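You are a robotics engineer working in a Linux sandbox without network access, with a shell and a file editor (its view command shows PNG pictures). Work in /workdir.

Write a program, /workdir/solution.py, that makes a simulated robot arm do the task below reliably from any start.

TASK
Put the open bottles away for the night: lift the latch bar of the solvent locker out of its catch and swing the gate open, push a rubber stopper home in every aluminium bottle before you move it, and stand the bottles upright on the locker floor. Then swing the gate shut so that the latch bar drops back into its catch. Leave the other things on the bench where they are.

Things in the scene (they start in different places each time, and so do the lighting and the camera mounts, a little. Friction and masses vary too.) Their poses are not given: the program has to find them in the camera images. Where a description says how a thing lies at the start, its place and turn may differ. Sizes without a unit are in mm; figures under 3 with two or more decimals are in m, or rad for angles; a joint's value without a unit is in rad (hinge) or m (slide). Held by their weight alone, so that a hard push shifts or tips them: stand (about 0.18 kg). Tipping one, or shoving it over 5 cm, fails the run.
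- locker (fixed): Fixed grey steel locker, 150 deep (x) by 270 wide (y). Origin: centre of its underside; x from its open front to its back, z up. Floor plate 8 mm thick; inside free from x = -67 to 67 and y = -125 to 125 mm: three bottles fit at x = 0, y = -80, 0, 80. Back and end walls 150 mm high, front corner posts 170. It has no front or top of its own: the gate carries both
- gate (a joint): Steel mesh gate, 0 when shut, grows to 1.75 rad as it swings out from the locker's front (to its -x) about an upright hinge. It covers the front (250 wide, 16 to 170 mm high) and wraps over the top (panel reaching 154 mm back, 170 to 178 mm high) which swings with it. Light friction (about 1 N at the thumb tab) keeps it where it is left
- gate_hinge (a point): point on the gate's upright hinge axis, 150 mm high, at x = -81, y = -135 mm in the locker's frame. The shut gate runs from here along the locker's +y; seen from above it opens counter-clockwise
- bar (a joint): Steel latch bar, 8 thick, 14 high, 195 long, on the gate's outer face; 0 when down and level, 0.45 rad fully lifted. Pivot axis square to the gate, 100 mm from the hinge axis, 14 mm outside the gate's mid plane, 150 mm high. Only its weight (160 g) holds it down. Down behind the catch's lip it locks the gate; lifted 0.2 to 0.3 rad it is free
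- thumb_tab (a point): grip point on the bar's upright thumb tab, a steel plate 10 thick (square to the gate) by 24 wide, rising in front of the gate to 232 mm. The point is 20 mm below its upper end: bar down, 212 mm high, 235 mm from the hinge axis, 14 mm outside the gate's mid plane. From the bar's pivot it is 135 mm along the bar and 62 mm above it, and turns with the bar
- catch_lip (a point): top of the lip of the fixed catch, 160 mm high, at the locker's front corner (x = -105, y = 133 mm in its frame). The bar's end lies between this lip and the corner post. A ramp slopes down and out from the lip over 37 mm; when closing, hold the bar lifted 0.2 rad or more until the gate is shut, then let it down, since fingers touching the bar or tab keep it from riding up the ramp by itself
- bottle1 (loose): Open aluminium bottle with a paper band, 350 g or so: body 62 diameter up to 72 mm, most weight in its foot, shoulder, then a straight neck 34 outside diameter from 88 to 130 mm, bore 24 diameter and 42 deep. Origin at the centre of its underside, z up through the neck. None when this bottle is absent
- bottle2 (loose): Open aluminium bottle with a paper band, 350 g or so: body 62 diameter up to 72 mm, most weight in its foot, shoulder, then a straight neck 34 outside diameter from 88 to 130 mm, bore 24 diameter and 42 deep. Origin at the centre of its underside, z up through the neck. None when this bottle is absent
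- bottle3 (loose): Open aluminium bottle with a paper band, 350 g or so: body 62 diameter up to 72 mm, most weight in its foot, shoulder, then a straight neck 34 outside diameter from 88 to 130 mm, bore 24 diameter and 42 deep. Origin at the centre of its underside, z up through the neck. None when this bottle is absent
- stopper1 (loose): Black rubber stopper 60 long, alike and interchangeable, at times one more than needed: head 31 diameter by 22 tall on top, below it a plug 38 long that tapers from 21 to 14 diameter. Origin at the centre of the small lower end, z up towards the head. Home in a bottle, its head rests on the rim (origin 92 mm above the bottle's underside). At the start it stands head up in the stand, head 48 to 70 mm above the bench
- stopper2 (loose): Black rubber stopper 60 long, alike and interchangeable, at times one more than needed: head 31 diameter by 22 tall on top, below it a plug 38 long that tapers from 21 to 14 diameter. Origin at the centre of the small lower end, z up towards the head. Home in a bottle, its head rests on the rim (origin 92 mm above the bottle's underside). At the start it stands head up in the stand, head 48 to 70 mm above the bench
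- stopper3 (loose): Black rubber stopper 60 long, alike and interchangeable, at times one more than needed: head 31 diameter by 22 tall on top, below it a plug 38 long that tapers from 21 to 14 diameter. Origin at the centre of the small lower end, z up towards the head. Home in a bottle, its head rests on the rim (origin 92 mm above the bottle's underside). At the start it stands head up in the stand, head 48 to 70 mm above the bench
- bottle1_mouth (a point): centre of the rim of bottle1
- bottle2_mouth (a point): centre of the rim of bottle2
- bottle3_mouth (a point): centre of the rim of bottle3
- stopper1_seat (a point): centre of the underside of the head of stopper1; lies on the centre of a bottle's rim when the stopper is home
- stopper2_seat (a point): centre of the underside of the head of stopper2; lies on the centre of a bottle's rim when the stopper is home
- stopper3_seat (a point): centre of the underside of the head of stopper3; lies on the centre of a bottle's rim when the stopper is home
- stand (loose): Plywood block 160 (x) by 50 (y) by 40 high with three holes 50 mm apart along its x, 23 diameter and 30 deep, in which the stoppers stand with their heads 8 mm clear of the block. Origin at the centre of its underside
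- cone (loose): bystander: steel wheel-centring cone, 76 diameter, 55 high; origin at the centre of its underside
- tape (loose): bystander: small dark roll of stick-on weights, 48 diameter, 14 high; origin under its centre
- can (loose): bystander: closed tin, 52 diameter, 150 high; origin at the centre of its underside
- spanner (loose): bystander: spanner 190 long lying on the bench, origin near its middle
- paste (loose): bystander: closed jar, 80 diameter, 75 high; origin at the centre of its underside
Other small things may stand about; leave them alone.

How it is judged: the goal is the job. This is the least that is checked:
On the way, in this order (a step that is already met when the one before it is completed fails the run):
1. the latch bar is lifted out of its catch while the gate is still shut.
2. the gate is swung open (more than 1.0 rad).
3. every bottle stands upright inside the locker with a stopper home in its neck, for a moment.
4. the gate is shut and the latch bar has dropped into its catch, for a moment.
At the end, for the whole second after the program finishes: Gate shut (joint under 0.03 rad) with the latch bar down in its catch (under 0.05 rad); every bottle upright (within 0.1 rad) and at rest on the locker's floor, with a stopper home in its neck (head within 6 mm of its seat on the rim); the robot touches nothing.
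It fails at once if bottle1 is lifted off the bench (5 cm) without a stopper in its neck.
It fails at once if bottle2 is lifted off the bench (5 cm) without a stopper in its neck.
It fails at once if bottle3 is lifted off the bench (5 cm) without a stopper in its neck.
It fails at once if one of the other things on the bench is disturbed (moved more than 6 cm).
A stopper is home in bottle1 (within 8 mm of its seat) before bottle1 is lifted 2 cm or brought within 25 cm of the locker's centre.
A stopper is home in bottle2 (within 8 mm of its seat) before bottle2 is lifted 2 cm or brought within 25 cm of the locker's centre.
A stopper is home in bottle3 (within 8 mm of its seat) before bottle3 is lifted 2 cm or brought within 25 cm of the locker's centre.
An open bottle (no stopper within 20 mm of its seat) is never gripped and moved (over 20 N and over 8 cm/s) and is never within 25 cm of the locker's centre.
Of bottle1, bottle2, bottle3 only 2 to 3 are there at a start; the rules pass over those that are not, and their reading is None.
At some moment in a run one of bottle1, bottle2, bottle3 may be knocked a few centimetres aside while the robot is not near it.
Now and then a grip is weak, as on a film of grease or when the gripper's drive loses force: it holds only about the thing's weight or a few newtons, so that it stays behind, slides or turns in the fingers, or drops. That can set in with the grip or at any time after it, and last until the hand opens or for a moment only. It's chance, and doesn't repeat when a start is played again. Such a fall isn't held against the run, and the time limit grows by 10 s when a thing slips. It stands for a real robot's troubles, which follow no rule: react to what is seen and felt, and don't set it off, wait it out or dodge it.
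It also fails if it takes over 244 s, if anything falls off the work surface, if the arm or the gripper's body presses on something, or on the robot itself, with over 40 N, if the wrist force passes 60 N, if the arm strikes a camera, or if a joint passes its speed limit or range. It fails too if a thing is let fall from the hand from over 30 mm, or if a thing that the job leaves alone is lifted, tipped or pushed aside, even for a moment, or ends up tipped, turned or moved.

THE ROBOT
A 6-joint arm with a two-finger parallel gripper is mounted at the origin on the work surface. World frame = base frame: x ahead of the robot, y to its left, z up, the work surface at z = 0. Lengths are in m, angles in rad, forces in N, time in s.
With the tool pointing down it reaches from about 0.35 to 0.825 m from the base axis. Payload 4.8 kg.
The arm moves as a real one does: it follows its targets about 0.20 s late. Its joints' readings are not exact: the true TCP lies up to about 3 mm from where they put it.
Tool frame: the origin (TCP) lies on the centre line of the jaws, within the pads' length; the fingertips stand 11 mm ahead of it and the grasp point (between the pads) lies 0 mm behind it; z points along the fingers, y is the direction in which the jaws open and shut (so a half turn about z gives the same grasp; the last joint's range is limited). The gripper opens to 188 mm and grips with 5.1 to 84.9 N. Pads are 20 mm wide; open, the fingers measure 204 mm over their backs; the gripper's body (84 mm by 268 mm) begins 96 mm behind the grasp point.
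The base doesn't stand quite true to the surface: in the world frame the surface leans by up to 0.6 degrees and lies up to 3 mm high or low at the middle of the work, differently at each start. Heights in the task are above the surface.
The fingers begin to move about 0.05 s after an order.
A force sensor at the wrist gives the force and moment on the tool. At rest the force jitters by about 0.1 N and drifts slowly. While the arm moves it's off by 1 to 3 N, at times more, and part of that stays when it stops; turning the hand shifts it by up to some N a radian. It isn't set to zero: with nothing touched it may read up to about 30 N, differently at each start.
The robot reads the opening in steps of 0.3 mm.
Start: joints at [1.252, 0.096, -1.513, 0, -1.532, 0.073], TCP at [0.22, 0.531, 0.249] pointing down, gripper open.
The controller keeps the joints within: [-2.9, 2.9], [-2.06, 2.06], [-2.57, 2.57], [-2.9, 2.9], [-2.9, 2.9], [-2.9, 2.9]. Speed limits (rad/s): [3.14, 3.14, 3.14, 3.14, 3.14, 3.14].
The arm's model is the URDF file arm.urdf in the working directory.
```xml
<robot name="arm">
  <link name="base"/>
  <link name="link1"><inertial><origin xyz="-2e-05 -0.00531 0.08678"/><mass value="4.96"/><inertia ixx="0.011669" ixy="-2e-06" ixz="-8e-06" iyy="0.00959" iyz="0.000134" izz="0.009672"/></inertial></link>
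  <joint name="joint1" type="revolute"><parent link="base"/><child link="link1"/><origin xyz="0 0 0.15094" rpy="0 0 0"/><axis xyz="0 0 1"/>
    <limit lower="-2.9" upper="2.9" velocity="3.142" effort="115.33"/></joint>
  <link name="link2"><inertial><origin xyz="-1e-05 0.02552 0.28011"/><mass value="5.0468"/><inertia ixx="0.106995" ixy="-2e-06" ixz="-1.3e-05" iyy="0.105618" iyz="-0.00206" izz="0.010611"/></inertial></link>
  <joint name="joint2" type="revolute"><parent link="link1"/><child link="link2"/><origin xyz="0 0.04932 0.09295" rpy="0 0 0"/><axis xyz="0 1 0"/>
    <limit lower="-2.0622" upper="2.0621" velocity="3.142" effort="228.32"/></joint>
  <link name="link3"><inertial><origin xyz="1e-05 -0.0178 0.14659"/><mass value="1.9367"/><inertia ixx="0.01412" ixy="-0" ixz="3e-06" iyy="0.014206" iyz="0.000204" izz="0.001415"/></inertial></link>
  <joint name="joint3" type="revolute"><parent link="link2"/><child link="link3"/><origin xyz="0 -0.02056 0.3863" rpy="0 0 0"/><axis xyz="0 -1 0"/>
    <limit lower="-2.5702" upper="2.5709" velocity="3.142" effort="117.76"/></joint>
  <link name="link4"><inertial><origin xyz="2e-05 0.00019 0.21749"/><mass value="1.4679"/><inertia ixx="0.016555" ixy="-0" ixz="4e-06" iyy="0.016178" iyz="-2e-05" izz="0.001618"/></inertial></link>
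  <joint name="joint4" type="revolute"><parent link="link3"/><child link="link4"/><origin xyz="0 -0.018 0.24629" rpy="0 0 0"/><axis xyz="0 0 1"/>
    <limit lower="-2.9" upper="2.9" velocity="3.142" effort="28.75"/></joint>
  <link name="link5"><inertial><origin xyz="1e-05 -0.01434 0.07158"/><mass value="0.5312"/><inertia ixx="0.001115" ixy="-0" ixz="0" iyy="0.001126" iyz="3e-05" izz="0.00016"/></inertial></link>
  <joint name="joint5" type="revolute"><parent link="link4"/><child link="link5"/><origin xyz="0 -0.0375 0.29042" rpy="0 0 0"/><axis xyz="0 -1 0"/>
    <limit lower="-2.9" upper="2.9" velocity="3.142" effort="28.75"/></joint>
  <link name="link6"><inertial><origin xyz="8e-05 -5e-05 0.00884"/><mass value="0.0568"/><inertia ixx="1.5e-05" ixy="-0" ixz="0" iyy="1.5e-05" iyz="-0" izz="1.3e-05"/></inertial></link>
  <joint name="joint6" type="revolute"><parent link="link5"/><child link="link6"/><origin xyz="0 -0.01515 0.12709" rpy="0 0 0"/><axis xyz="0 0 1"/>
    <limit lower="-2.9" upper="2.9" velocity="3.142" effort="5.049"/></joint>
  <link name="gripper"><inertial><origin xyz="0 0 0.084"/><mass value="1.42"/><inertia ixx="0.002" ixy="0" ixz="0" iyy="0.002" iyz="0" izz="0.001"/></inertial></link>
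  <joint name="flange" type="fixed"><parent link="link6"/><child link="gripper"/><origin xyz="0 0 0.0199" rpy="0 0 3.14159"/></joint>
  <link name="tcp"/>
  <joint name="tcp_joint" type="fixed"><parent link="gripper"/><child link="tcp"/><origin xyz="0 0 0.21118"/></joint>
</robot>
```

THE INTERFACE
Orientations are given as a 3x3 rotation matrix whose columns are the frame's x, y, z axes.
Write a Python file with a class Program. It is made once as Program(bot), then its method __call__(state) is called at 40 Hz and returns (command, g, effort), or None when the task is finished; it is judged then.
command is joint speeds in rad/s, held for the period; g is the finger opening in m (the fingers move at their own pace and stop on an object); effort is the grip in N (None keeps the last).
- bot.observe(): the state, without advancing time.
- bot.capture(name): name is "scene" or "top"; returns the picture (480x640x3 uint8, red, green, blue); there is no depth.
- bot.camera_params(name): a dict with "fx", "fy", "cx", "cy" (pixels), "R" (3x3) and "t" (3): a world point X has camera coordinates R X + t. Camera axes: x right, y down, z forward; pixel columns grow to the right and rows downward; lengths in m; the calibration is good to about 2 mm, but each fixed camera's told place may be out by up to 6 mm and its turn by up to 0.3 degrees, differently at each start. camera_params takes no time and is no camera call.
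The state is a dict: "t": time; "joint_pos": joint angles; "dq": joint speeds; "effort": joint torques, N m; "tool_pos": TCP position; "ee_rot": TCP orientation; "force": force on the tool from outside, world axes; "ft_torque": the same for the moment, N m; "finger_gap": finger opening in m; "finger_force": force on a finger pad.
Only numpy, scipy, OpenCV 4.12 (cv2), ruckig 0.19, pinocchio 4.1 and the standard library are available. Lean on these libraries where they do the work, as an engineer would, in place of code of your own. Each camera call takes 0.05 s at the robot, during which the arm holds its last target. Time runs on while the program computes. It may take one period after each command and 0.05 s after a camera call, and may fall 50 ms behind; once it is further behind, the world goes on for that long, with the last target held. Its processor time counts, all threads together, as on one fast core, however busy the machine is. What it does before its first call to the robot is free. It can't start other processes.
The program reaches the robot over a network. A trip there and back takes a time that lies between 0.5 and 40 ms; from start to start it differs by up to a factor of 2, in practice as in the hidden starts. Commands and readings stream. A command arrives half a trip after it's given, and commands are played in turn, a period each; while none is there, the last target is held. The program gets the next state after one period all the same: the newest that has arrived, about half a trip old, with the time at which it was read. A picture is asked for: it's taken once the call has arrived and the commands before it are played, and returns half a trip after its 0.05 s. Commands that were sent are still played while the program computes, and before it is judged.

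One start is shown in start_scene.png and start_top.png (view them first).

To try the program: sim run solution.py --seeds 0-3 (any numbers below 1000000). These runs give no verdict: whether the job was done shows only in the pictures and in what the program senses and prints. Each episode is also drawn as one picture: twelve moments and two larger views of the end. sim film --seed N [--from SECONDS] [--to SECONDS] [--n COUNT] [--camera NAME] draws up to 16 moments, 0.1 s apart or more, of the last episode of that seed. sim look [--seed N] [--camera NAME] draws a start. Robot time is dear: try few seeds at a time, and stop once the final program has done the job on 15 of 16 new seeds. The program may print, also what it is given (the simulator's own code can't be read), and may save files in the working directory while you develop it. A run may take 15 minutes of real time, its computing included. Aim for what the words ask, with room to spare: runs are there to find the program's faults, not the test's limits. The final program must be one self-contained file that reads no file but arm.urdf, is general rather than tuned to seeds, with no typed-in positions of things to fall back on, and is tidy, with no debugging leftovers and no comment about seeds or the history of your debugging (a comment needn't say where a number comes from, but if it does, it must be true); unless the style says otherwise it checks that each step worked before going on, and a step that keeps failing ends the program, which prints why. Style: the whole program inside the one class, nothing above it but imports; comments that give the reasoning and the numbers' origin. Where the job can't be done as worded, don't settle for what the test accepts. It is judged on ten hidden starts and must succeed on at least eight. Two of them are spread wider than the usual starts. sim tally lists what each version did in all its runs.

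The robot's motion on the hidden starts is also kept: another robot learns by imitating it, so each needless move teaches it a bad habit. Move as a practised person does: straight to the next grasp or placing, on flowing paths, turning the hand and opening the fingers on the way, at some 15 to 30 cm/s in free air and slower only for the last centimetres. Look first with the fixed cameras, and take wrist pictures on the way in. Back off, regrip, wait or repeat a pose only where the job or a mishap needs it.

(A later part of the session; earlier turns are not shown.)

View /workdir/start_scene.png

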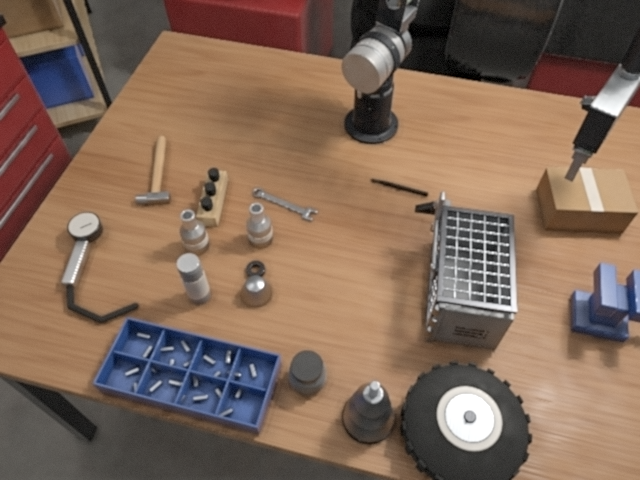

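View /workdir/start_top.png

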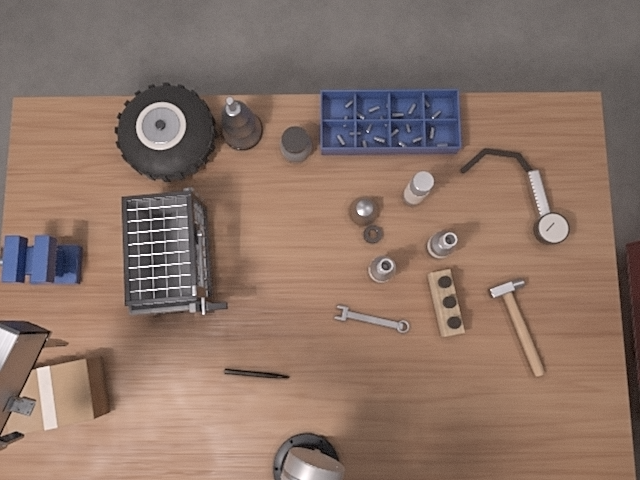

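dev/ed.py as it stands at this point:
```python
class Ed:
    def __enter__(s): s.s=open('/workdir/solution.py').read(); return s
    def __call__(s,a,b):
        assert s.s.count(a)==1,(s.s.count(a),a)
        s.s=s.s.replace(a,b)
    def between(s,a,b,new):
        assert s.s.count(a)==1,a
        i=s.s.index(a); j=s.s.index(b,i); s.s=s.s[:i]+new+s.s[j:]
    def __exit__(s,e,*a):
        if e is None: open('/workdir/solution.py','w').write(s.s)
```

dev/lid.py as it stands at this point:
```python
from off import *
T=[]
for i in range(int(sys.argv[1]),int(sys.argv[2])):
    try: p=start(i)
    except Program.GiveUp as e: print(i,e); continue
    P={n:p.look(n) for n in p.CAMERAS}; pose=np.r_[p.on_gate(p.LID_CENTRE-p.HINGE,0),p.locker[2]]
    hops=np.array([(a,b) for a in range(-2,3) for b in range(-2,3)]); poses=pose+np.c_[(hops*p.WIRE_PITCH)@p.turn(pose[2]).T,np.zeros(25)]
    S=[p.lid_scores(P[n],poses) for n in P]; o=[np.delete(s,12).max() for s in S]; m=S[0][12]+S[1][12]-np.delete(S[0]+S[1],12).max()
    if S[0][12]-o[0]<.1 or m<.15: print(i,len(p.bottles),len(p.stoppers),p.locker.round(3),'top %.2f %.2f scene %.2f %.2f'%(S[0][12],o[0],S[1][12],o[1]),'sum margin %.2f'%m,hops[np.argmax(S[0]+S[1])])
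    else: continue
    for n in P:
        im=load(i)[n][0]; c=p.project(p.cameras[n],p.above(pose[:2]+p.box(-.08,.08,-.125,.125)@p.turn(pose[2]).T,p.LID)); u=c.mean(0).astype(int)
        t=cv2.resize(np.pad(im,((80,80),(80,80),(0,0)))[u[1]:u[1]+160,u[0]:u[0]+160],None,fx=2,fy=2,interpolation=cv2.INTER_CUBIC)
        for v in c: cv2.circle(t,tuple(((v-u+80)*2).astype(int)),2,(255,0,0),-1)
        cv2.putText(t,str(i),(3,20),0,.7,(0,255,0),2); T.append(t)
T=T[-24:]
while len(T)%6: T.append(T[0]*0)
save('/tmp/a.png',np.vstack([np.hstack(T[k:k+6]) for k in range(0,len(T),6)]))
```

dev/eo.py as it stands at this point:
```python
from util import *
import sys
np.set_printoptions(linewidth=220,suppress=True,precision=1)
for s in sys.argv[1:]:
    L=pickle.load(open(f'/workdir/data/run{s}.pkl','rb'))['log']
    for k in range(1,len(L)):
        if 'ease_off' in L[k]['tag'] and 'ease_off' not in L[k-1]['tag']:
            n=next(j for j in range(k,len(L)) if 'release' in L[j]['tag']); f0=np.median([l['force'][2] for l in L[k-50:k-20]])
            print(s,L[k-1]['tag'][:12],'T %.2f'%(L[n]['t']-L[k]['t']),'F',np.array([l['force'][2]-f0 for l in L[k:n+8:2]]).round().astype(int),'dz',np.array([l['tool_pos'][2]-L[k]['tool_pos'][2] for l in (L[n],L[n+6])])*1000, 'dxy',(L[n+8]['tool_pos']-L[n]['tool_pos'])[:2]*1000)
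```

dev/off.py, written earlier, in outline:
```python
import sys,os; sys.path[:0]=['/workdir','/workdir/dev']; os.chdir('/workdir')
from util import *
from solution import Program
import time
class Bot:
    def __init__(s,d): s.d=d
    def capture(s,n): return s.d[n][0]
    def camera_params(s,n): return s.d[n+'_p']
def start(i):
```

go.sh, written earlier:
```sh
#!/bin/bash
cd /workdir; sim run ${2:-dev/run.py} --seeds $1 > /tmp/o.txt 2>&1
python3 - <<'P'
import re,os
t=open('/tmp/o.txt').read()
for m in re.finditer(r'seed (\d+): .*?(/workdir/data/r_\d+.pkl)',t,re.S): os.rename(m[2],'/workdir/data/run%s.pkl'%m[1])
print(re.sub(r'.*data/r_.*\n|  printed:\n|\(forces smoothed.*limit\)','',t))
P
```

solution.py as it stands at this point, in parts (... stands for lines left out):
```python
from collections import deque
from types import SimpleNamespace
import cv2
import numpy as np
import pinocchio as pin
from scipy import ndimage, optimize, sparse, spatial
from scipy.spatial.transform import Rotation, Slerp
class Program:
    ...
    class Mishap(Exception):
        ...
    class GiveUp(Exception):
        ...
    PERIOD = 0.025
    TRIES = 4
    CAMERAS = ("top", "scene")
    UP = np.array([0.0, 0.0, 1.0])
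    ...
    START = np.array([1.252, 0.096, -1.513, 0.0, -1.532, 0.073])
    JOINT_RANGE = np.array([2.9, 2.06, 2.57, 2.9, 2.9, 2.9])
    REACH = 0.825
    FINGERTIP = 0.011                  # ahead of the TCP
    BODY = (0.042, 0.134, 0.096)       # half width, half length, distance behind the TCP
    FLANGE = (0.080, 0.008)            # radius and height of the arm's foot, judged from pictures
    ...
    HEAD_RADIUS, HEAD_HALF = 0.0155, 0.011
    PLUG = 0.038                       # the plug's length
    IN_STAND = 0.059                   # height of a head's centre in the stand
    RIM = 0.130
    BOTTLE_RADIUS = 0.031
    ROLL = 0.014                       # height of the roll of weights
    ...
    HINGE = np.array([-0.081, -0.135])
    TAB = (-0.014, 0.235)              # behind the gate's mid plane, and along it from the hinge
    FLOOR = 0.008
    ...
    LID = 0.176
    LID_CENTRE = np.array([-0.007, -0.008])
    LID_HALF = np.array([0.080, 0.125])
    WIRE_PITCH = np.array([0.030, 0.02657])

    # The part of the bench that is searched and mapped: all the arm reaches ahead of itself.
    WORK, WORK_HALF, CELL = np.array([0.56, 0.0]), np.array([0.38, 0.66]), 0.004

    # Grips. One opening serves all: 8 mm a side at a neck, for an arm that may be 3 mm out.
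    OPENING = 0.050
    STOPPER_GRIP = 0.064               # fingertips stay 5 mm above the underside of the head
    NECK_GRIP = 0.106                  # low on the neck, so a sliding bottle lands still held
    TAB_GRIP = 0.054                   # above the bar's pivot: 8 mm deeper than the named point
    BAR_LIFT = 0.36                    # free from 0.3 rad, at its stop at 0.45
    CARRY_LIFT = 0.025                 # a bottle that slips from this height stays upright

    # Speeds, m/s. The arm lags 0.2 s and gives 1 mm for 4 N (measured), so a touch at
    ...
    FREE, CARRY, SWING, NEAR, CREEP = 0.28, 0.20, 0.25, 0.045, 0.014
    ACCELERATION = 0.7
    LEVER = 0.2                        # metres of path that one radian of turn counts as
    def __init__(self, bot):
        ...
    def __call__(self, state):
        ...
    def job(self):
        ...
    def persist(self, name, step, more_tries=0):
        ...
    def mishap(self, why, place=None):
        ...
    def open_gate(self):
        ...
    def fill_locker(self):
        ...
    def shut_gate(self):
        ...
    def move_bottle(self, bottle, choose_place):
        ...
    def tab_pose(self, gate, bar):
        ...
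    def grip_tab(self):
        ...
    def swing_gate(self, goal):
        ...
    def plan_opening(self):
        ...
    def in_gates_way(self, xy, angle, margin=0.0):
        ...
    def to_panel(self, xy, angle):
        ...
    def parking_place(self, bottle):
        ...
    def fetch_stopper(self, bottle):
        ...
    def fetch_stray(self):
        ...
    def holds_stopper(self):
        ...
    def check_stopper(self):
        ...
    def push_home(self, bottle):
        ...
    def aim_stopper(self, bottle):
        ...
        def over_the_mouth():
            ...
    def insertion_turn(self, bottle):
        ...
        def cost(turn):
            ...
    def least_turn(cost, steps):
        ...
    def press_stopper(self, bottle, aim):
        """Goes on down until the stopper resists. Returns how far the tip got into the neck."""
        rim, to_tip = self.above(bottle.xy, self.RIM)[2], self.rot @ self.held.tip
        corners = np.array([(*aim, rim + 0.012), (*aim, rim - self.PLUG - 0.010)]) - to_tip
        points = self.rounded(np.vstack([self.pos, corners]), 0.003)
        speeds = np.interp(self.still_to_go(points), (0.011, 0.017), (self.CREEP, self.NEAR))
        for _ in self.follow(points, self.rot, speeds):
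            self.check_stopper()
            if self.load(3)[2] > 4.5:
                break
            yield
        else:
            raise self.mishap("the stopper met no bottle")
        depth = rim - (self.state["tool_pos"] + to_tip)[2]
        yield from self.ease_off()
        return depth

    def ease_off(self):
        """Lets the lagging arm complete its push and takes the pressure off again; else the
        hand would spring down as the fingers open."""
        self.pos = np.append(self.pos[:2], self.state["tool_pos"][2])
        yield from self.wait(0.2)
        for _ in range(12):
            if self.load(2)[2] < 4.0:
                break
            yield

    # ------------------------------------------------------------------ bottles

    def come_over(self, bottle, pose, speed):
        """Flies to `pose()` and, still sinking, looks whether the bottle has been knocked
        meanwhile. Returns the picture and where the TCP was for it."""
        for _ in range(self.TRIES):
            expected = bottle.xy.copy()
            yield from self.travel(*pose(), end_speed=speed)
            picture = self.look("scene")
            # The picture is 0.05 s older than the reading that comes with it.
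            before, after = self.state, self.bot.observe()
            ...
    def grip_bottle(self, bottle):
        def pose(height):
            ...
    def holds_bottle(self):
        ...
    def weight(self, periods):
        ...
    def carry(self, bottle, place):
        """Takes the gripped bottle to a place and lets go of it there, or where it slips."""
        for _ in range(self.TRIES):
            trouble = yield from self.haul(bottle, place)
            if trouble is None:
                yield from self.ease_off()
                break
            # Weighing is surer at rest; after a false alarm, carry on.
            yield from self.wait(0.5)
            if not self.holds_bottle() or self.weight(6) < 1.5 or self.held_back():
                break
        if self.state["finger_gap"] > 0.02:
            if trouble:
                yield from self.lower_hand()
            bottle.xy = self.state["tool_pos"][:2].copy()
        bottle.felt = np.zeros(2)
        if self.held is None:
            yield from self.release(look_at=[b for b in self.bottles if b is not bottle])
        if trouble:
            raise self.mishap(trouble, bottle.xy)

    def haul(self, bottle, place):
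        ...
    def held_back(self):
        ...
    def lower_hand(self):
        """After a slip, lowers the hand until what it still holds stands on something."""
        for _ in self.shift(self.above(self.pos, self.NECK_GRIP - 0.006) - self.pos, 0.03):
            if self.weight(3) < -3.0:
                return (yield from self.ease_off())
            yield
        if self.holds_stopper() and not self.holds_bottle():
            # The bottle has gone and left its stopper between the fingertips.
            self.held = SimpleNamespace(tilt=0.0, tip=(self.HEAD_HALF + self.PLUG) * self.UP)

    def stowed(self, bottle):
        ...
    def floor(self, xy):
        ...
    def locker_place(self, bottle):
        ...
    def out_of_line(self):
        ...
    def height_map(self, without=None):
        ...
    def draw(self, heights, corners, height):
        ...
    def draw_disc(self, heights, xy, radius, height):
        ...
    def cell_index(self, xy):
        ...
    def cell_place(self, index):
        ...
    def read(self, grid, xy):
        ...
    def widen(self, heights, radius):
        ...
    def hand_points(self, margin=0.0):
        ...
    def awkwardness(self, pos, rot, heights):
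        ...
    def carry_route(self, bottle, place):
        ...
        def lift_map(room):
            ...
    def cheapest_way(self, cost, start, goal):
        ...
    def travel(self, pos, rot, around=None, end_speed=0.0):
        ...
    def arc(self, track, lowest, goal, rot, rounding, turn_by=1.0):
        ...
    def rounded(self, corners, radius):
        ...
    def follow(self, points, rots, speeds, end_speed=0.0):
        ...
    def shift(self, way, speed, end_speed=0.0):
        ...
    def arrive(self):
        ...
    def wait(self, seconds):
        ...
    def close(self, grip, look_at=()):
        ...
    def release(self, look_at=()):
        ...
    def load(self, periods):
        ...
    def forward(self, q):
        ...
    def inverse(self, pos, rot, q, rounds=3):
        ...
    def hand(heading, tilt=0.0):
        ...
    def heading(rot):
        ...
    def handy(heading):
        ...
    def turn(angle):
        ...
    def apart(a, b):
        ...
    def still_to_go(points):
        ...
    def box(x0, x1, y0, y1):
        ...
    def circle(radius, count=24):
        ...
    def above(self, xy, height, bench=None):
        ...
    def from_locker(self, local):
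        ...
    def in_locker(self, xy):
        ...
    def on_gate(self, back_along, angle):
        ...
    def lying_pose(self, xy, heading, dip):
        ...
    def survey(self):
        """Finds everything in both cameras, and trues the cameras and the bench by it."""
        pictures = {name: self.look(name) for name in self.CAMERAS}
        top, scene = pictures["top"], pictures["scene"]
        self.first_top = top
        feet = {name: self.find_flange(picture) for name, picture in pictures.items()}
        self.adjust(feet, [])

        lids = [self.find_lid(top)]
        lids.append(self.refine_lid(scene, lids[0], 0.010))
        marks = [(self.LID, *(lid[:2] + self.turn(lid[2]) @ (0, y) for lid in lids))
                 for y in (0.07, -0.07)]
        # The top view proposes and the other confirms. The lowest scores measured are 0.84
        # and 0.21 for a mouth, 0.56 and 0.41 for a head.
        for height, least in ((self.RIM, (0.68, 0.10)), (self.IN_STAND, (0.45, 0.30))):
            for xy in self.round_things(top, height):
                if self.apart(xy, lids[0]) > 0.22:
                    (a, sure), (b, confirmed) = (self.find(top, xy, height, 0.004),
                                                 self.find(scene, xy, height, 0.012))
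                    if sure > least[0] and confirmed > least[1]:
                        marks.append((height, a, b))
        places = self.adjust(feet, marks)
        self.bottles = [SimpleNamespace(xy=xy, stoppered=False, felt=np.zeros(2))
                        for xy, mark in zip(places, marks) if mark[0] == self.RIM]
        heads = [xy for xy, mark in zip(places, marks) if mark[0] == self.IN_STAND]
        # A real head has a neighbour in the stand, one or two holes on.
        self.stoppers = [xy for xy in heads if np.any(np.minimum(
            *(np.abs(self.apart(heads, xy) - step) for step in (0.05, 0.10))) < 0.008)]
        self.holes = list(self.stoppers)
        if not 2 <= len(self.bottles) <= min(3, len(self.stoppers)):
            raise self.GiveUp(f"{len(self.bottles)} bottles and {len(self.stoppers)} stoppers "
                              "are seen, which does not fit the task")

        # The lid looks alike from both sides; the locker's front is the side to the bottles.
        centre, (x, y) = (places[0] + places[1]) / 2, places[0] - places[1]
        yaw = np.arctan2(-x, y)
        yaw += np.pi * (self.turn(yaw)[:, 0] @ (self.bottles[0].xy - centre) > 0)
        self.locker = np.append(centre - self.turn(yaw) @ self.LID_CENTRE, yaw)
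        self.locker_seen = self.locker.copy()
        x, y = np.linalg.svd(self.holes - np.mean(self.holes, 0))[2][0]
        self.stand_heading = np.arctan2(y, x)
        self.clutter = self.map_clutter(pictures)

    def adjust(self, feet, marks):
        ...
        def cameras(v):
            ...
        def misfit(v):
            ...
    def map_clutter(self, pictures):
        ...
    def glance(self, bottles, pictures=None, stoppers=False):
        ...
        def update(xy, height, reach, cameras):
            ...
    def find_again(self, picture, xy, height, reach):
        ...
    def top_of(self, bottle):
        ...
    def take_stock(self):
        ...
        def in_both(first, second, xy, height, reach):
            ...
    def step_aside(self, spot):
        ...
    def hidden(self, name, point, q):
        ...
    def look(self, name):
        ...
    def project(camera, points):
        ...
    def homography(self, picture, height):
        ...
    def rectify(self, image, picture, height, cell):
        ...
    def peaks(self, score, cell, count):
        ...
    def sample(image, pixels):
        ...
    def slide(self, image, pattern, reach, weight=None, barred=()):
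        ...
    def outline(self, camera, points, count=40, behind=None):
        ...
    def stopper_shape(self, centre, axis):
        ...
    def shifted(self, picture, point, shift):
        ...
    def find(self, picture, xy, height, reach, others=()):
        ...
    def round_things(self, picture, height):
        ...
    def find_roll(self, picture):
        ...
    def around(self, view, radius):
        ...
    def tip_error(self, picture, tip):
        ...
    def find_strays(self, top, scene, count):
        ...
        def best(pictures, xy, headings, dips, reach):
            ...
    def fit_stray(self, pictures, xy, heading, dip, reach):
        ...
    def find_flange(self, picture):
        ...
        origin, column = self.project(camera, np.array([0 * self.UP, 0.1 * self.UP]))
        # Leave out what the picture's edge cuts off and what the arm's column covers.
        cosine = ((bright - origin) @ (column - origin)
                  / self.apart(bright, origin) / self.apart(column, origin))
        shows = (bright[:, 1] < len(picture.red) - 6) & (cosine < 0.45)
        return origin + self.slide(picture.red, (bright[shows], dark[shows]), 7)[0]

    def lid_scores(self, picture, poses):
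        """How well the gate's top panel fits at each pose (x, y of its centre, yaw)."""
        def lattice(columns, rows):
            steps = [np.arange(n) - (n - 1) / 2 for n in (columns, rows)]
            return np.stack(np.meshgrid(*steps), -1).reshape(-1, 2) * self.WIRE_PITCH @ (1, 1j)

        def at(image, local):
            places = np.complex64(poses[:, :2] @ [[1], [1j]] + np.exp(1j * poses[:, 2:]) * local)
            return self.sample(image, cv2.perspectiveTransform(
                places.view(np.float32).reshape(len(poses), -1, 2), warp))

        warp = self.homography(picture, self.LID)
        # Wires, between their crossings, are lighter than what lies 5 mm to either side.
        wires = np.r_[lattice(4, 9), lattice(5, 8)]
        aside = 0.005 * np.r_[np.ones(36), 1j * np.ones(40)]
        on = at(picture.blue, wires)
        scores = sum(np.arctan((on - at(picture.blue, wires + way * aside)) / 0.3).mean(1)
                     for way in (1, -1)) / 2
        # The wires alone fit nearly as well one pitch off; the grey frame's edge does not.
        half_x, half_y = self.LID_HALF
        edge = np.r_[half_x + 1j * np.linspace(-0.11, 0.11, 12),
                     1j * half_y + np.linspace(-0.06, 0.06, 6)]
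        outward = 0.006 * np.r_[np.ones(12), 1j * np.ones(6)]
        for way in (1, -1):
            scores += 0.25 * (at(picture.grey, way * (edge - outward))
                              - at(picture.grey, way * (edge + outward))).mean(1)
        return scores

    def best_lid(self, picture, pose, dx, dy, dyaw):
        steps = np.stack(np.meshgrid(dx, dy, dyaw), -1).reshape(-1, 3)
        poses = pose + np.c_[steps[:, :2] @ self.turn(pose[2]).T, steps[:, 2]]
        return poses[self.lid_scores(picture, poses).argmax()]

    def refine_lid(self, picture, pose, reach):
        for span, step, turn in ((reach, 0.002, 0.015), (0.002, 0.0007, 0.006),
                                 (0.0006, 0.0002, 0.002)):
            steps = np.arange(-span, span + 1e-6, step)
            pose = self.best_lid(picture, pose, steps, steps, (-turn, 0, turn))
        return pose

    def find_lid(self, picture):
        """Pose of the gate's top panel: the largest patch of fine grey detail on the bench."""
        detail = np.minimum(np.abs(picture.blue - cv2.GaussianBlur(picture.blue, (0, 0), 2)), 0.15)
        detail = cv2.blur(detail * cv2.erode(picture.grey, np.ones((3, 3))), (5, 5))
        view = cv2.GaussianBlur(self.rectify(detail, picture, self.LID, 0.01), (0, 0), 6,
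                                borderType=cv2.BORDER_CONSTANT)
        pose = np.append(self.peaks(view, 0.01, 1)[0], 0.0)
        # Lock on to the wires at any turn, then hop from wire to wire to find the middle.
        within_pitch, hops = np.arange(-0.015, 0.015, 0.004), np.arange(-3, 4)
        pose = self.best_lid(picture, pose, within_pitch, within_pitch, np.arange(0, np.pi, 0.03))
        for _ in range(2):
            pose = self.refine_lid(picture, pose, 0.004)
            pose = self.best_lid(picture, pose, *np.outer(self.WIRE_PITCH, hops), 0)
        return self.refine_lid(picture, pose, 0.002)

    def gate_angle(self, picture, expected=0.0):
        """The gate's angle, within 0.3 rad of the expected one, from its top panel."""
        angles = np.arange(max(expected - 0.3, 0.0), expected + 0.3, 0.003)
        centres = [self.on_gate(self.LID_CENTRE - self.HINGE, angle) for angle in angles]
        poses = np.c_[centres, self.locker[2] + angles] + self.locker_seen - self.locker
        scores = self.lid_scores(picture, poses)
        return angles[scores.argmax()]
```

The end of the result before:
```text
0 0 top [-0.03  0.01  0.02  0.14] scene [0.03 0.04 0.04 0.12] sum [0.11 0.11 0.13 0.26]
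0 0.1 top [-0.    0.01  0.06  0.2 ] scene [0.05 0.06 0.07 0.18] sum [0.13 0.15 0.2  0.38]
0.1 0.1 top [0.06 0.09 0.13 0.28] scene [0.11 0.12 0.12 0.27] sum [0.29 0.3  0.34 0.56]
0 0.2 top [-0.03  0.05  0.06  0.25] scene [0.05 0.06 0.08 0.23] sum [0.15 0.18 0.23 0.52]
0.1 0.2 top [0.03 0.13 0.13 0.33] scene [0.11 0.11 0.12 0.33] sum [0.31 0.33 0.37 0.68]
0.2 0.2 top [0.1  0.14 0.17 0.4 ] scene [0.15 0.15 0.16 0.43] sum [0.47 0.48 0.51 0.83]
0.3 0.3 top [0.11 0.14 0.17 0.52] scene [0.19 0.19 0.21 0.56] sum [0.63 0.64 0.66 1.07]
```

```bash
cd /workdir/dev && python3 - <<'E'
from ed import Ed
with Ed() as rep:
    rep.between('    def lid_scores(self','        # The wires alone fit','''    def lid_scores(self, picture, poses, ends=0.0):
        """How well the gate's top panel fits at each pose (x, y of its centre, yaw).
        `ends` is the extra weight on the wires stopping where they should."""
        def lattice(columns, rows):
            steps = [np.arange(n) - (n - 1) / 2 for n in (columns, rows)]
            return np.stack(np.meshgrid(*steps), -1).reshape(-1, 2) * self.WIRE_PITCH @ (1, 1j)

        def along_wire(meshes):
            return np.r_[-ends, 1 + ends, np.ones(meshes - 2), 1 + ends, -ends]

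        def at(image, local):
            places = np.complex64(poses[:, :2] @ [[1], [1j]] + np.exp(1j * poses[:, 2:]) * local)
            return self.sample(image, cv2.perspectiveTransform(
                places.view(np.float32).reshape(len(poses), -1, 2), warp))

        warp = self.homography(picture, self.LID)
        # Wires, between their crossings, are lighter than what lies 5 mm to either side.
        wires = np.r_[lattice(4, 11), lattice(7, 8)]
        aside = 0.005 * np.r_[np.ones(44), 1j * np.ones(56)]
        weights = np.r_[np.repeat(along_wire(9), 4), np.tile(along_wire(5), 8)]
        on = at(picture.blue, wires)
        scores = sum(np.arctan((on - at(picture.blue, wires + way * aside)) / 0.3) @ weights
                     for way in (1, -1)) / (2 * weights.sum())
''')
    rep.between('    def best_lid(self','    def refine_lid','''    def poses_near(self, pose, dx, dy, dyaw):
        steps = np.stack(np.meshgrid(dx, dy, dyaw), -1).reshape(-1, 3)
        return pose + np.c_[steps[:, :2] @ self.turn(pose[2]).T, steps[:, 2]]

    def best_lid(self, picture, pose, dx, dy, dyaw):
        poses = self.poses_near(pose, dx, dy, dyaw)
        return poses[self.lid_scores(picture, poses).argmax()]

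''')
    rep.between('    def find_lid(self','    def gate_angle','''    def find_lid(self, top, scene):
        """Pose of the gate's top panel, the largest patch of fine grey detail on the bench,
        as each of the two pictures has it."""
        detail = np.minimum(np.abs(top.blue - cv2.GaussianBlur(top.blue, (0, 0), 2)), 0.15)
        detail = cv2.blur(detail * cv2.erode(top.grey, np.ones((3, 3))), (5, 5))
        view = cv2.GaussianBlur(self.rectify(detail, top, self.LID, 0.01), (0, 0), 6,
                                borderType=cv2.BORDER_CONSTANT)
        pose = np.append(self.peaks(view, 0.01, 1)[0], 0.0)
        # Lock on to the wires at any turn, then hop from wire to wire to find the middle.
        within_pitch = np.arange(-0.015, 0.015, 0.004)
        hops = np.outer(self.WIRE_PITCH, np.arange(-3, 4))
        pose = self.best_lid(top, pose, within_pitch, within_pitch, np.arange(0, np.pi, 0.03))
        pose = self.best_lid(top, self.refine_lid(top, pose, 0.004), *hops, 0)
        pose = self.refine_lid(top, pose, 0.004)
        # A grey thing beside the lid can mislead one camera by a wire, so both have a say.
        views = [(top, self.poses_near(pose, *hops, 0)),
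                 (scene, self.poses_near(self.refine_lid(scene, pose, 0.010), *hops, 0))]
        best = sum(self.lid_scores(*view, ends=4.0) for view in views).argmax()
        return [self.refine_lid(picture, poses[best], 0.002) for picture, poses in views]

''')
    rep('''        lids = [self.find_lid(top)]
        lids.append(self.refine_lid(scene, lids[0], 0.010))
''','''        lids = self.find_lid(top, scene)
''')
    rep('STOPPER_GRIP = 0.064               # fingertips stay 5 mm','STOPPER_GRIP = 0.066               # fingertips stay 7 mm')
    rep('rim - self.PLUG - 0.010)]) - to_tip','rim - self.PLUG - 0.013)]) - to_tip')
    rep('(0.011, 0.017), (self.CREEP, self.NEAR))','(0.014, 0.020), (self.CREEP, self.NEAR))')
    rep('''        corners = np.array([(*aim, rim + 0.012)''','''        # The path ends well past the seat: a stopper may slide until the fingertips land.
        corners = np.array([(*aim, rim + 0.012)''')
    rep.between('    def ease_off(self):','    # ------------------------------------------------------------------ bottles','''    def ease_off(self):
        """Lets the lagging arm complete its push, then takes the pressure off: a fingertip
        that bears on the rim would stay there as the hand opens."""
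        self.stay(0.003)
        yield from self.wait(0.2)
        for _ in range(20):
            if self.load(2)[2] < 4.0:
                break
            self.pos = self.pos + 0.004 * self.PERIOD * self.UP
            yield

    def stay(self, higher=0.0):
        """Takes the target, which runs ahead of the arm, back to the arm's own height."""
        self.pos = np.append(self.pos[:2], self.state["tool_pos"][2] + higher)

''')
    rep('''            if trouble is None:
                yield from self.ease_off()
                break
''','''            if trouble is None:
                self.stay(0.001)
                break
''')
    rep('''                return (yield from self.ease_off())
''','''                return self.stay(0.001)
''')
E
python3 lid.py 0 112 | awk '{print $1,$(NF-2),$(NF-1),$NF}' | tr '\n' ';' ; python3 off.py 64 112 | cut -c1-50 | paste - -
```

View /tmp/a.png

```text
2 0.27 [0 0];6 0.19 [0 0];8 0.23 [0 0];10 0.17 [0 0];14 0.19 [0 0];17 0.18 [0 0];20 0.26 [0 0];26 0.19 [0 0];27 0.19 [0 0];31 0.24 [0 0];34 0.18 [0 0];35 0.25 [0 0];36 0.17 [0 0];41 0.17 [0 0];42 0.18 [0 0];43 0.16 [0 0];46 0.11 [0 0];50 0.15 [0 0];55 0.23 [0 0];59 0.19 [0 0];61 0.21 [0 0];63 0.20 [0 0];65 0.22 [0 0];66 0.15 [0 0];67 0.18 [0 0];68 0.20 [0 0];70 0.22 [0 0];74 0.24 [0 0];76 0.18 [0 0];78 0.24 [0 0];81 0.12 [0 0];86 0.20 [0 0];90 0.23 [0 0];95 0.22 [0 0];97 0.23 [0 0];103 0.13 [0 0];106 0.23 [0 0];109 0.20 [0 0];111 0.23 [0 0];64 [0.498 0.408 1.524] 2 3 open 1.5 0 t 1.21 gate 	    lifts [0.025, 0.025]
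65 [0.554 0.215 1.667] 2 3 open 1.5 0 t 1.13 gate 	    lifts [0.055, 0.029]
66 [0.538 0.318 1.602] 3 3 open 1.5 0 t 1.17 gate 	    lifts [0.042, 0.025, 0.025]
67 [0.539 0.279 1.522] 3 3 open 1.5 1 t 1.17 gate 	    lifts [0.025, 0.065, 0.065, 0.035]
68 [0.55  0.255 1.603] 3 3 open 1.49 0 t 1.15 gate	    lifts [0.07, 0.025, 0.042]
69 [0.488 0.41  1.628] 3 3 open 1.5 0 t 1.09 gate 	    lifts [0.025, 0.029, 0.029]
70 [0.506 0.316 1.684] 2 3 open 1.5 0 t 1.15 gate 	    lifts [0.025, 0.055]
71 [0.471 0.427 1.603] 3 3 open 1.5 0 t 1.11 gate 	    lifts [0.025, 0.025, 0.025]
72 [0.478 0.391 1.476] 2 3 open 1.64 0 t 1.1 gate 	    lifts [0.055, 0.055]
73 [0.41  0.42  1.691] 3 3 open 1.5 0 t 1.18 gate 	    lifts [0.025, 0.042, 0.045]
74 [0.51  0.288 1.609] 2 3 open 1.5 0 t 1.08 gate 	    lifts [0.055, 0.045]
75 [0.52  0.273 1.616] 3 3 open 1.35 0 t 1.07 gate	    lifts [0.07, 0.025, 0.055]
76 [0.543 0.252 1.626] 3 3 open 1.49 0 t 1.09 gate	    lifts [0.025, 0.025, 0.025]
77 [0.499 0.41  1.531] 2 3 open 1.5 0 t 1.08 gate 	    lifts [0.042, 0.025]
78 [0.542 0.274 1.654] 2 3 open 1.5 0 t 1.13 gate 	    lifts [0.025, 0.029]
79 [0.511 0.375 1.456] 3 3 open 1.5 0 t 1.12 gate 	    lifts [0.045, 0.045, 0.055]
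80 [0.469 0.364 1.597] 2 3 open 1.47 0 t 1.11 gate	    lifts [0.025, 0.029]
81 [0.548 0.275 1.594] 2 3 open 1.46 0 t 1.12 gate	    lifts [0.042, 0.07]
82 [0.464 0.436 1.686] 2 3 open 1.5 0 t 1.28 gate 	    lifts [0.025, 0.025]
83 [0.499 0.333 1.525] 2 3 open 1.5 0 t 1.12 gate 	    lifts [0.042, 0.025]
84 [0.46  0.424 1.664] 2 3 open 1.5 0 t 1.31 gate 	    lifts [0.029, 0.029]
85 [0.514 0.365 1.563] 2 3 open 1.35 0 t 1.15 gate	    lifts [0.042, 0.025]
86 [0.541 0.254 1.542] 2 3 open 1.5 1 t 1.21 gate 	    lifts [0.042, 0.025, 0.045]
87 [0.501 0.4   1.566] 2 3 open 1.5 0 t 1.36 gate 	    lifts [0.025, 0.025]
88 [0.476 0.411 1.531] 3 3 open 1.5 0 t 1.18 gate 	    lifts [0.042, 0.025, 0.029]
89 [0.516 0.377 1.456] 3 3 open 1.5 0 t 1.15 gate 	    lifts [0.042, 0.025, 0.025]
90 [0.524 0.313 1.553] 2 3 open 1.5 0 t 1.14 gate 	    lifts [0.025, 0.045]
91 [0.463 0.366 1.523] 2 3 open 1.5 0 t 1.16 gate 	    lifts [0.025, 0.055]
92 [0.487 0.334 1.529] 2 3 open 1.5 0 t 1.17 gate 	    lifts [0.025, 0.025]
93 [0.516 0.324 1.557] 3 3 open 1.5 0 t 1.12 gate 	    lifts [0.025, 0.029, 0.029]
94 [0.461 0.4   1.463] 2 3 open 1.5 0 t 1.12 gate 	    lifts [0.025, 0.029]
95 [0.527 0.344 1.539] 3 3 open 1.5 0 t 1.08 gate 	    lifts [0.055, 0.045, 0.045]
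96 [0.453 0.417 1.568] 2 3 open 1.5 0 t 1.05 gate 	    lifts [0.042, 0.025]
97 [0.542 0.218 1.685] 3 3 open 1.5 0 t 1.17 gate 	    lifts [0.025, 0.029, 0.045]
98 [0.477 0.389 1.522] 2 3 open 1.5 0 t 1.21 gate 	    lifts [0.055, 0.035]
99 [0.503 0.363 1.686] 3 3 open 1.49 0 t 1.13 gate	    lifts [0.025, 0.025, 0.029]
100 [0.489 0.374 1.459] 3 3 open 1.5 0 t 1.2 gate 	    lifts [0.045, 0.042, 0.055]
101 [0.479 0.4   1.595] 2 3 open 1.5 0 t 1.14 gate	    lifts [0.025, 0.035]
102 [0.502 0.402 1.521] 2 3 open 1.5 0 t 1.08 gate	    lifts [0.025, 0.025]
103 [0.527 0.273 1.658] 2 3 open 1.5 1 t 1.11 gate	    lifts [0.025, 0.025, 0.055]
104 [0.511 0.38  1.481] 2 3 open 1.5 0 t 1.09 gate	    lifts [0.042, 0.055]
105 [0.548 0.224 1.574] 2 3 open 1.5 0 t 1.06 gate	    lifts [0.025, 0.025]
106 [0.553 0.233 1.563] 2 3 open 1.5 1 t 1.05 gate	    lifts [0.025, 0.025, 0.07]
107 [0.46  0.43  1.624] 3 3 open 1.5 0 t 1.08 gate	    lifts [0.025, 0.025, 0.025]
108 [0.531 0.353 1.533] 3 3 open 1.5 0 t 1.07 gate	    lifts [0.042, 0.025, 0.025]
109 [0.552 0.245 1.531] 3 3 open 1.49 1 t 1.06 gat	    lifts [0.025, 0.045, 0.065, 0.065]
110 [0.469 0.404 1.57 ] 3 3 open 1.5 0 t 1.05 gate	    lifts [0.025, 0.029, 0.025]
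111 [0.516 0.296 1.607] 3 3 open 1.5 0 t 1.04 gate	    lifts [0.055, 0.055, 0.055]
```

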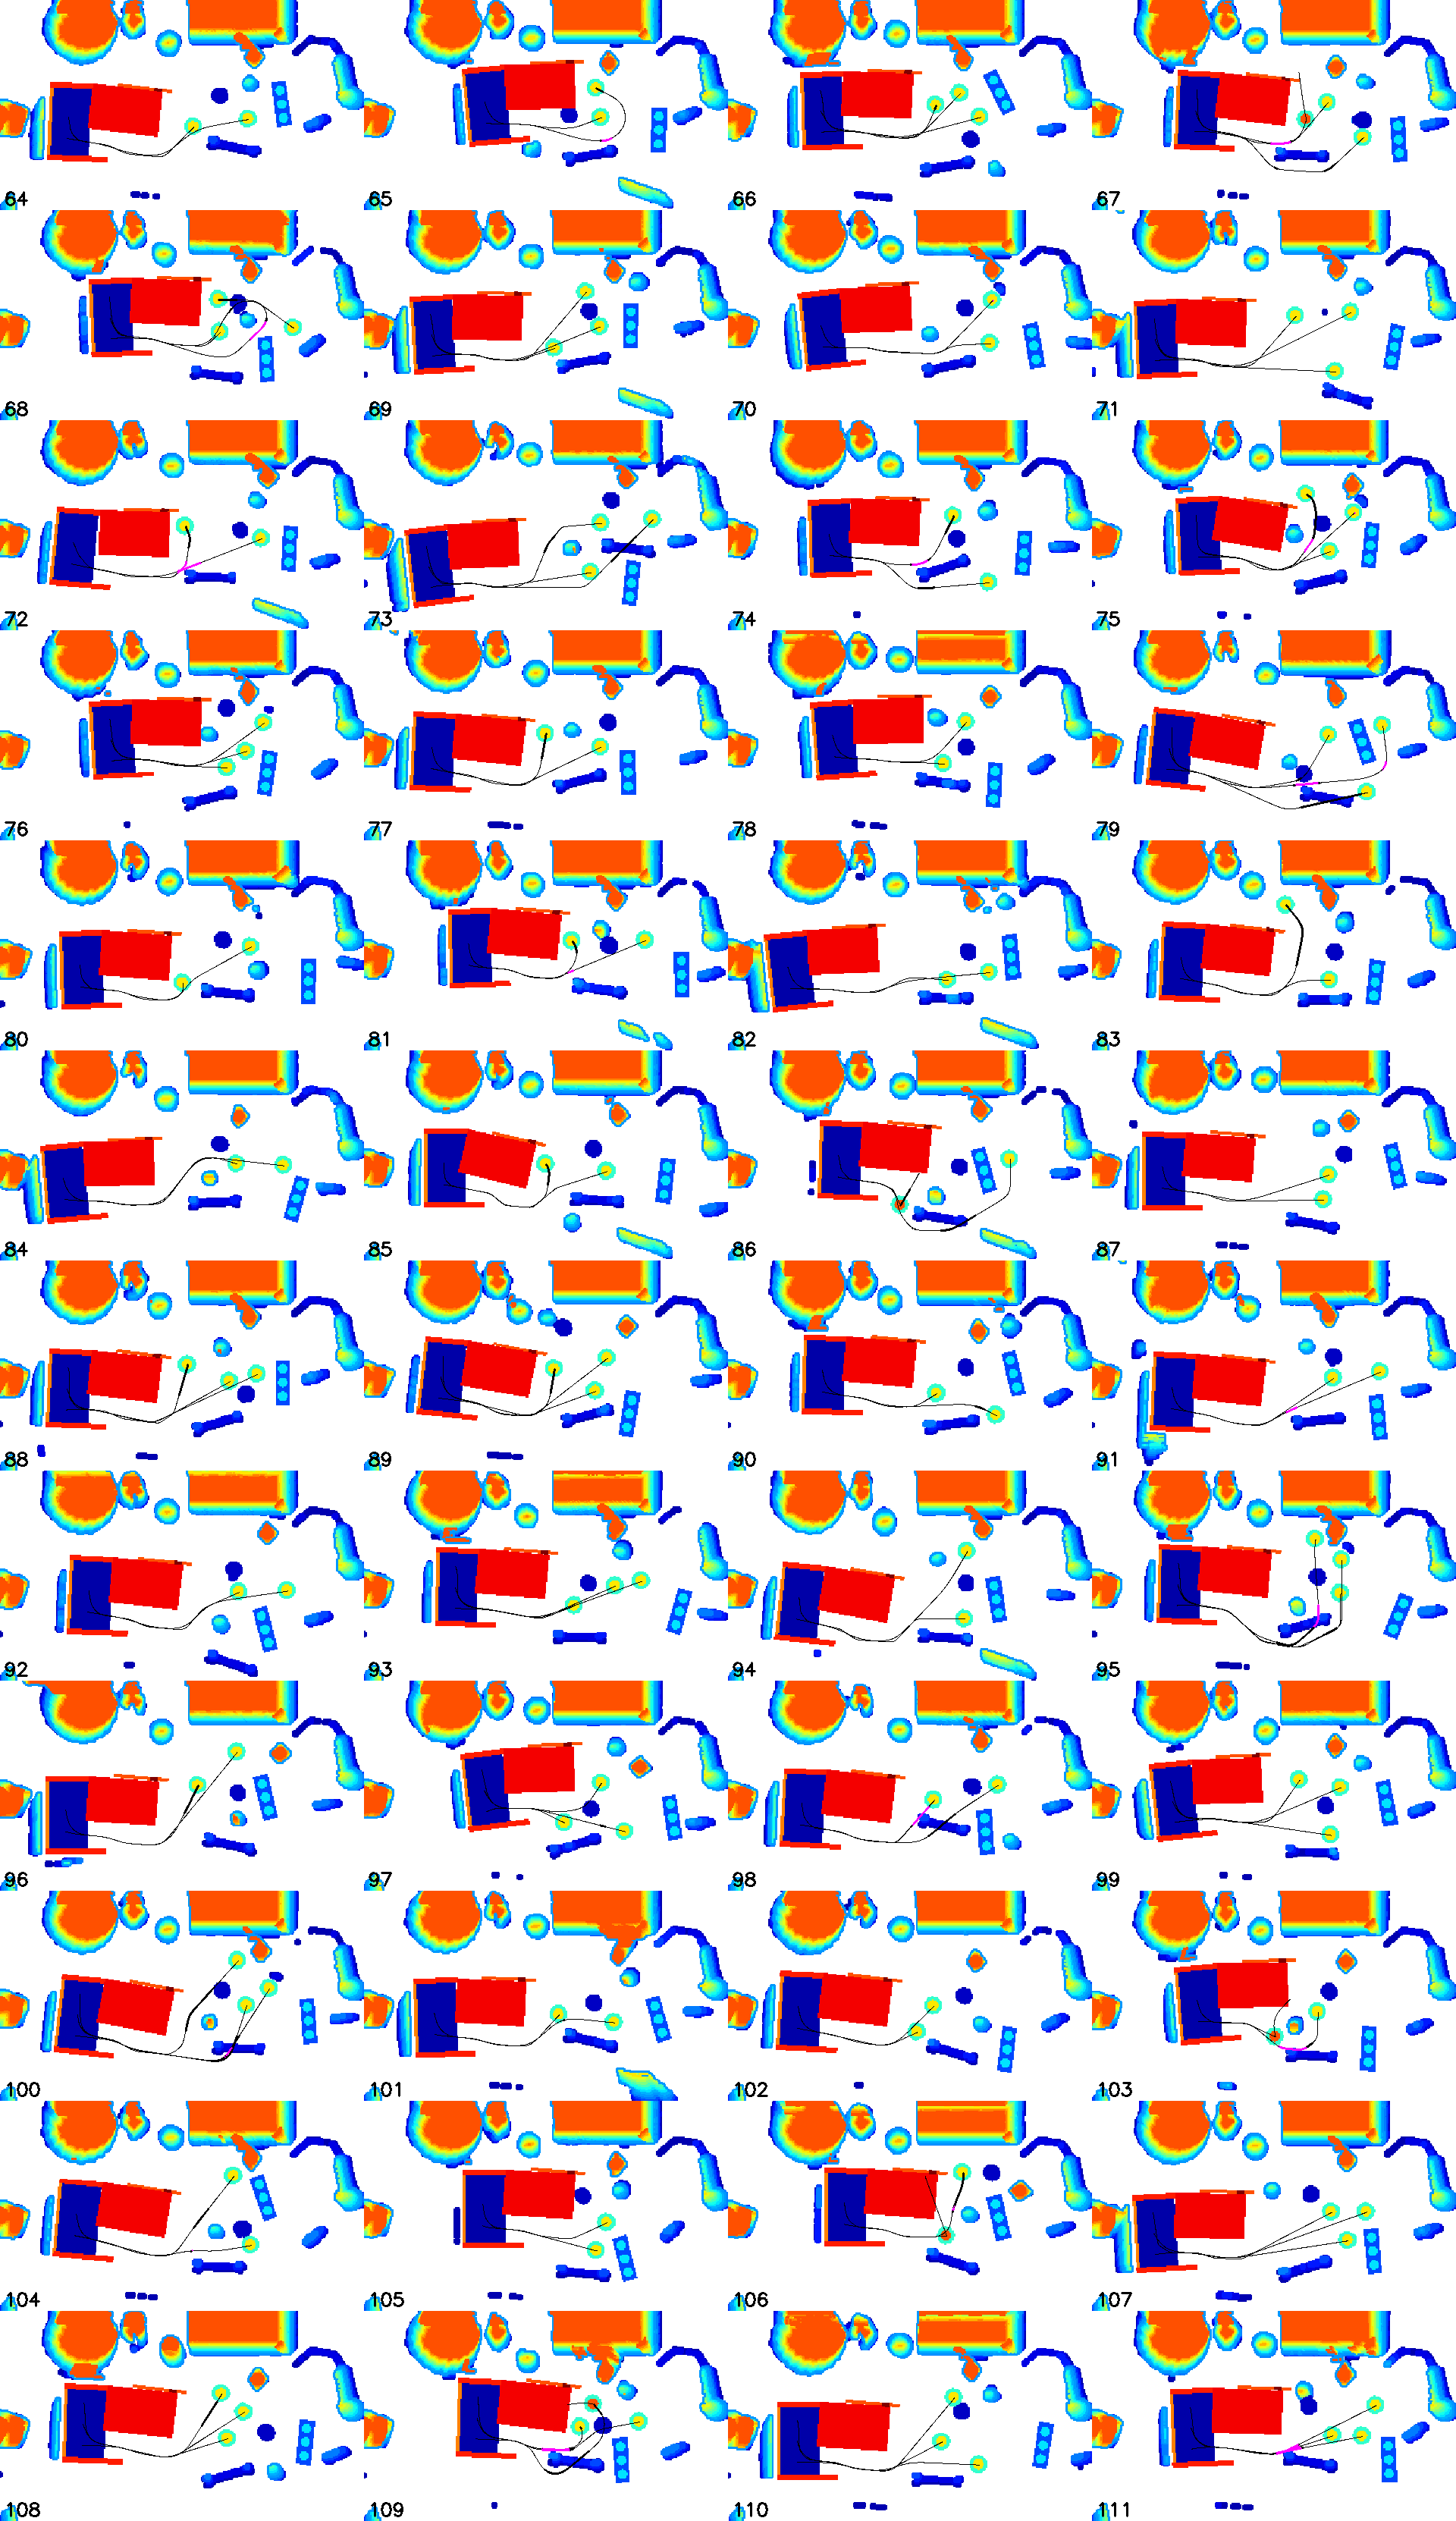

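```bash
cd /workdir/dev && sim tally | grep "version 13"; echo "# v2" >> run.py; ./go.sh 105; sim tally | tail -2 | head -1;  ./go.sh 109; sim tally | tail -2| head -1; python3 eo.py 105 109; python3 - <<'E'
from off import *
T=[]
for i in range(112):
    p=start(i); r=p.find_roll(p.look('top'))
    if r is None:
        print(i); T.append(np.hstack([load(i)['top'][0][90:390,250:590],load(i)['scene'][0][90:390,80:420]]))
save('/tmp/a.png',cv2.resize(np.vstack(T),None,fx=2,fy=2,interpolation=cv2.INTER_CUBIC))
E
```

View /tmp/a.png

```text
version 13, dev/run.py: 4 runs, on seeds 36,41,64,105; peak wrist force 57 N, highest fall 0 mm, largest shift of a thing to be left alone 4 mm
seed 105: ran (45.52 s, 0.43 s of it while the program computed)
  peaks : {'wrist_N': 13.47, 'joint_speed': 0.42}
      12.7 tip err [0. 0.]
      15.3 depth 38.1 
      26.7 moved [31.2  0. ]
      27.5 tip err [0. 0.]
      30.2 depth 38.8 
      gate seen 0.000 reckoned 0.000
    Done: 2 bottles are stoppered and locked away.
      locker felt [0. 0. 0.] in [array([ 8., 56.]), array([  8., -20.])]
seed 105 drawn, picture: /workdir/pics/film_148_105.png
1 run

version 17, dev/run.py: 1 runs, on seeds 105; peak wrist force 14 N, highest fall 0 mm, largest shift of a thing to be left alone 0 mm
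seed 109: ran (69.33 s, 0.53 s of it while the program computed)
  peaks : {'wrist_N': 15.26, 'joint_speed': 0.4}
      7.3 tip err [0.1 0. ]
      9.9 depth 38.2 
      35.8 tip err [0. 0.]
      38.5 depth 38.2 off [-1.2 -1.8]
      50.3 tip err [ 0.3 -0.4]
      52.7 depth 35.6 off [-0.6 -3.1]
      63.0 moved [5.8 0.  0. ]
      gate seen 0.003 reckoned 0.012
    Done: 3 bottles are stoppered and locked away.
      locker felt [0. 0. 0.] in [array([13., 71.]), array([ 8., -2.]), array([  8., -78.])]
seed 109 drawn, picture: /workdir/pics/film_149_109.png
1 run

version 17, dev/run.py: 2 runs, on seeds 105,109; peak wrist force 15 N, highest fall 0 mm, largest shift of a thing to be left alone 0 mm
105 press_stoppe T 0.68 F [ 7 11 12 12 11 11 10  8  7  6  6  5  5  4  1  0  0  0] dz [0.1 1. ] dxy [-0.3  0. ]
105 press_stoppe T 0.70 F [ 7 10 11 11 11 11 10  9  8  7  6  6  5  5  4  2  0  0] dz [0.  0.5] dxy [-0.3  0.2]
109 press_stoppe T 0.68 F [ 7  9 11 11 11 11 11 10  9  9  8  7  6  4  2  1  1  1] dz [0.1 0.5] dxy [-1.1 -0. ]
109 press_stoppe T 0.70 F [ 7  9 12 11 11 11 11 11  9  9  7  7  6  5  3  1  1  1] dz [0.2 0.7] dxy [-1.  -0.1]
109 press_stoppe T 0.58 F [ 6  8 10  8  8  8  8  8  8  6  5  4  2  2  0 -1] dz [-0.1  0.2] dxy [-1.2  0.6]
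71
```

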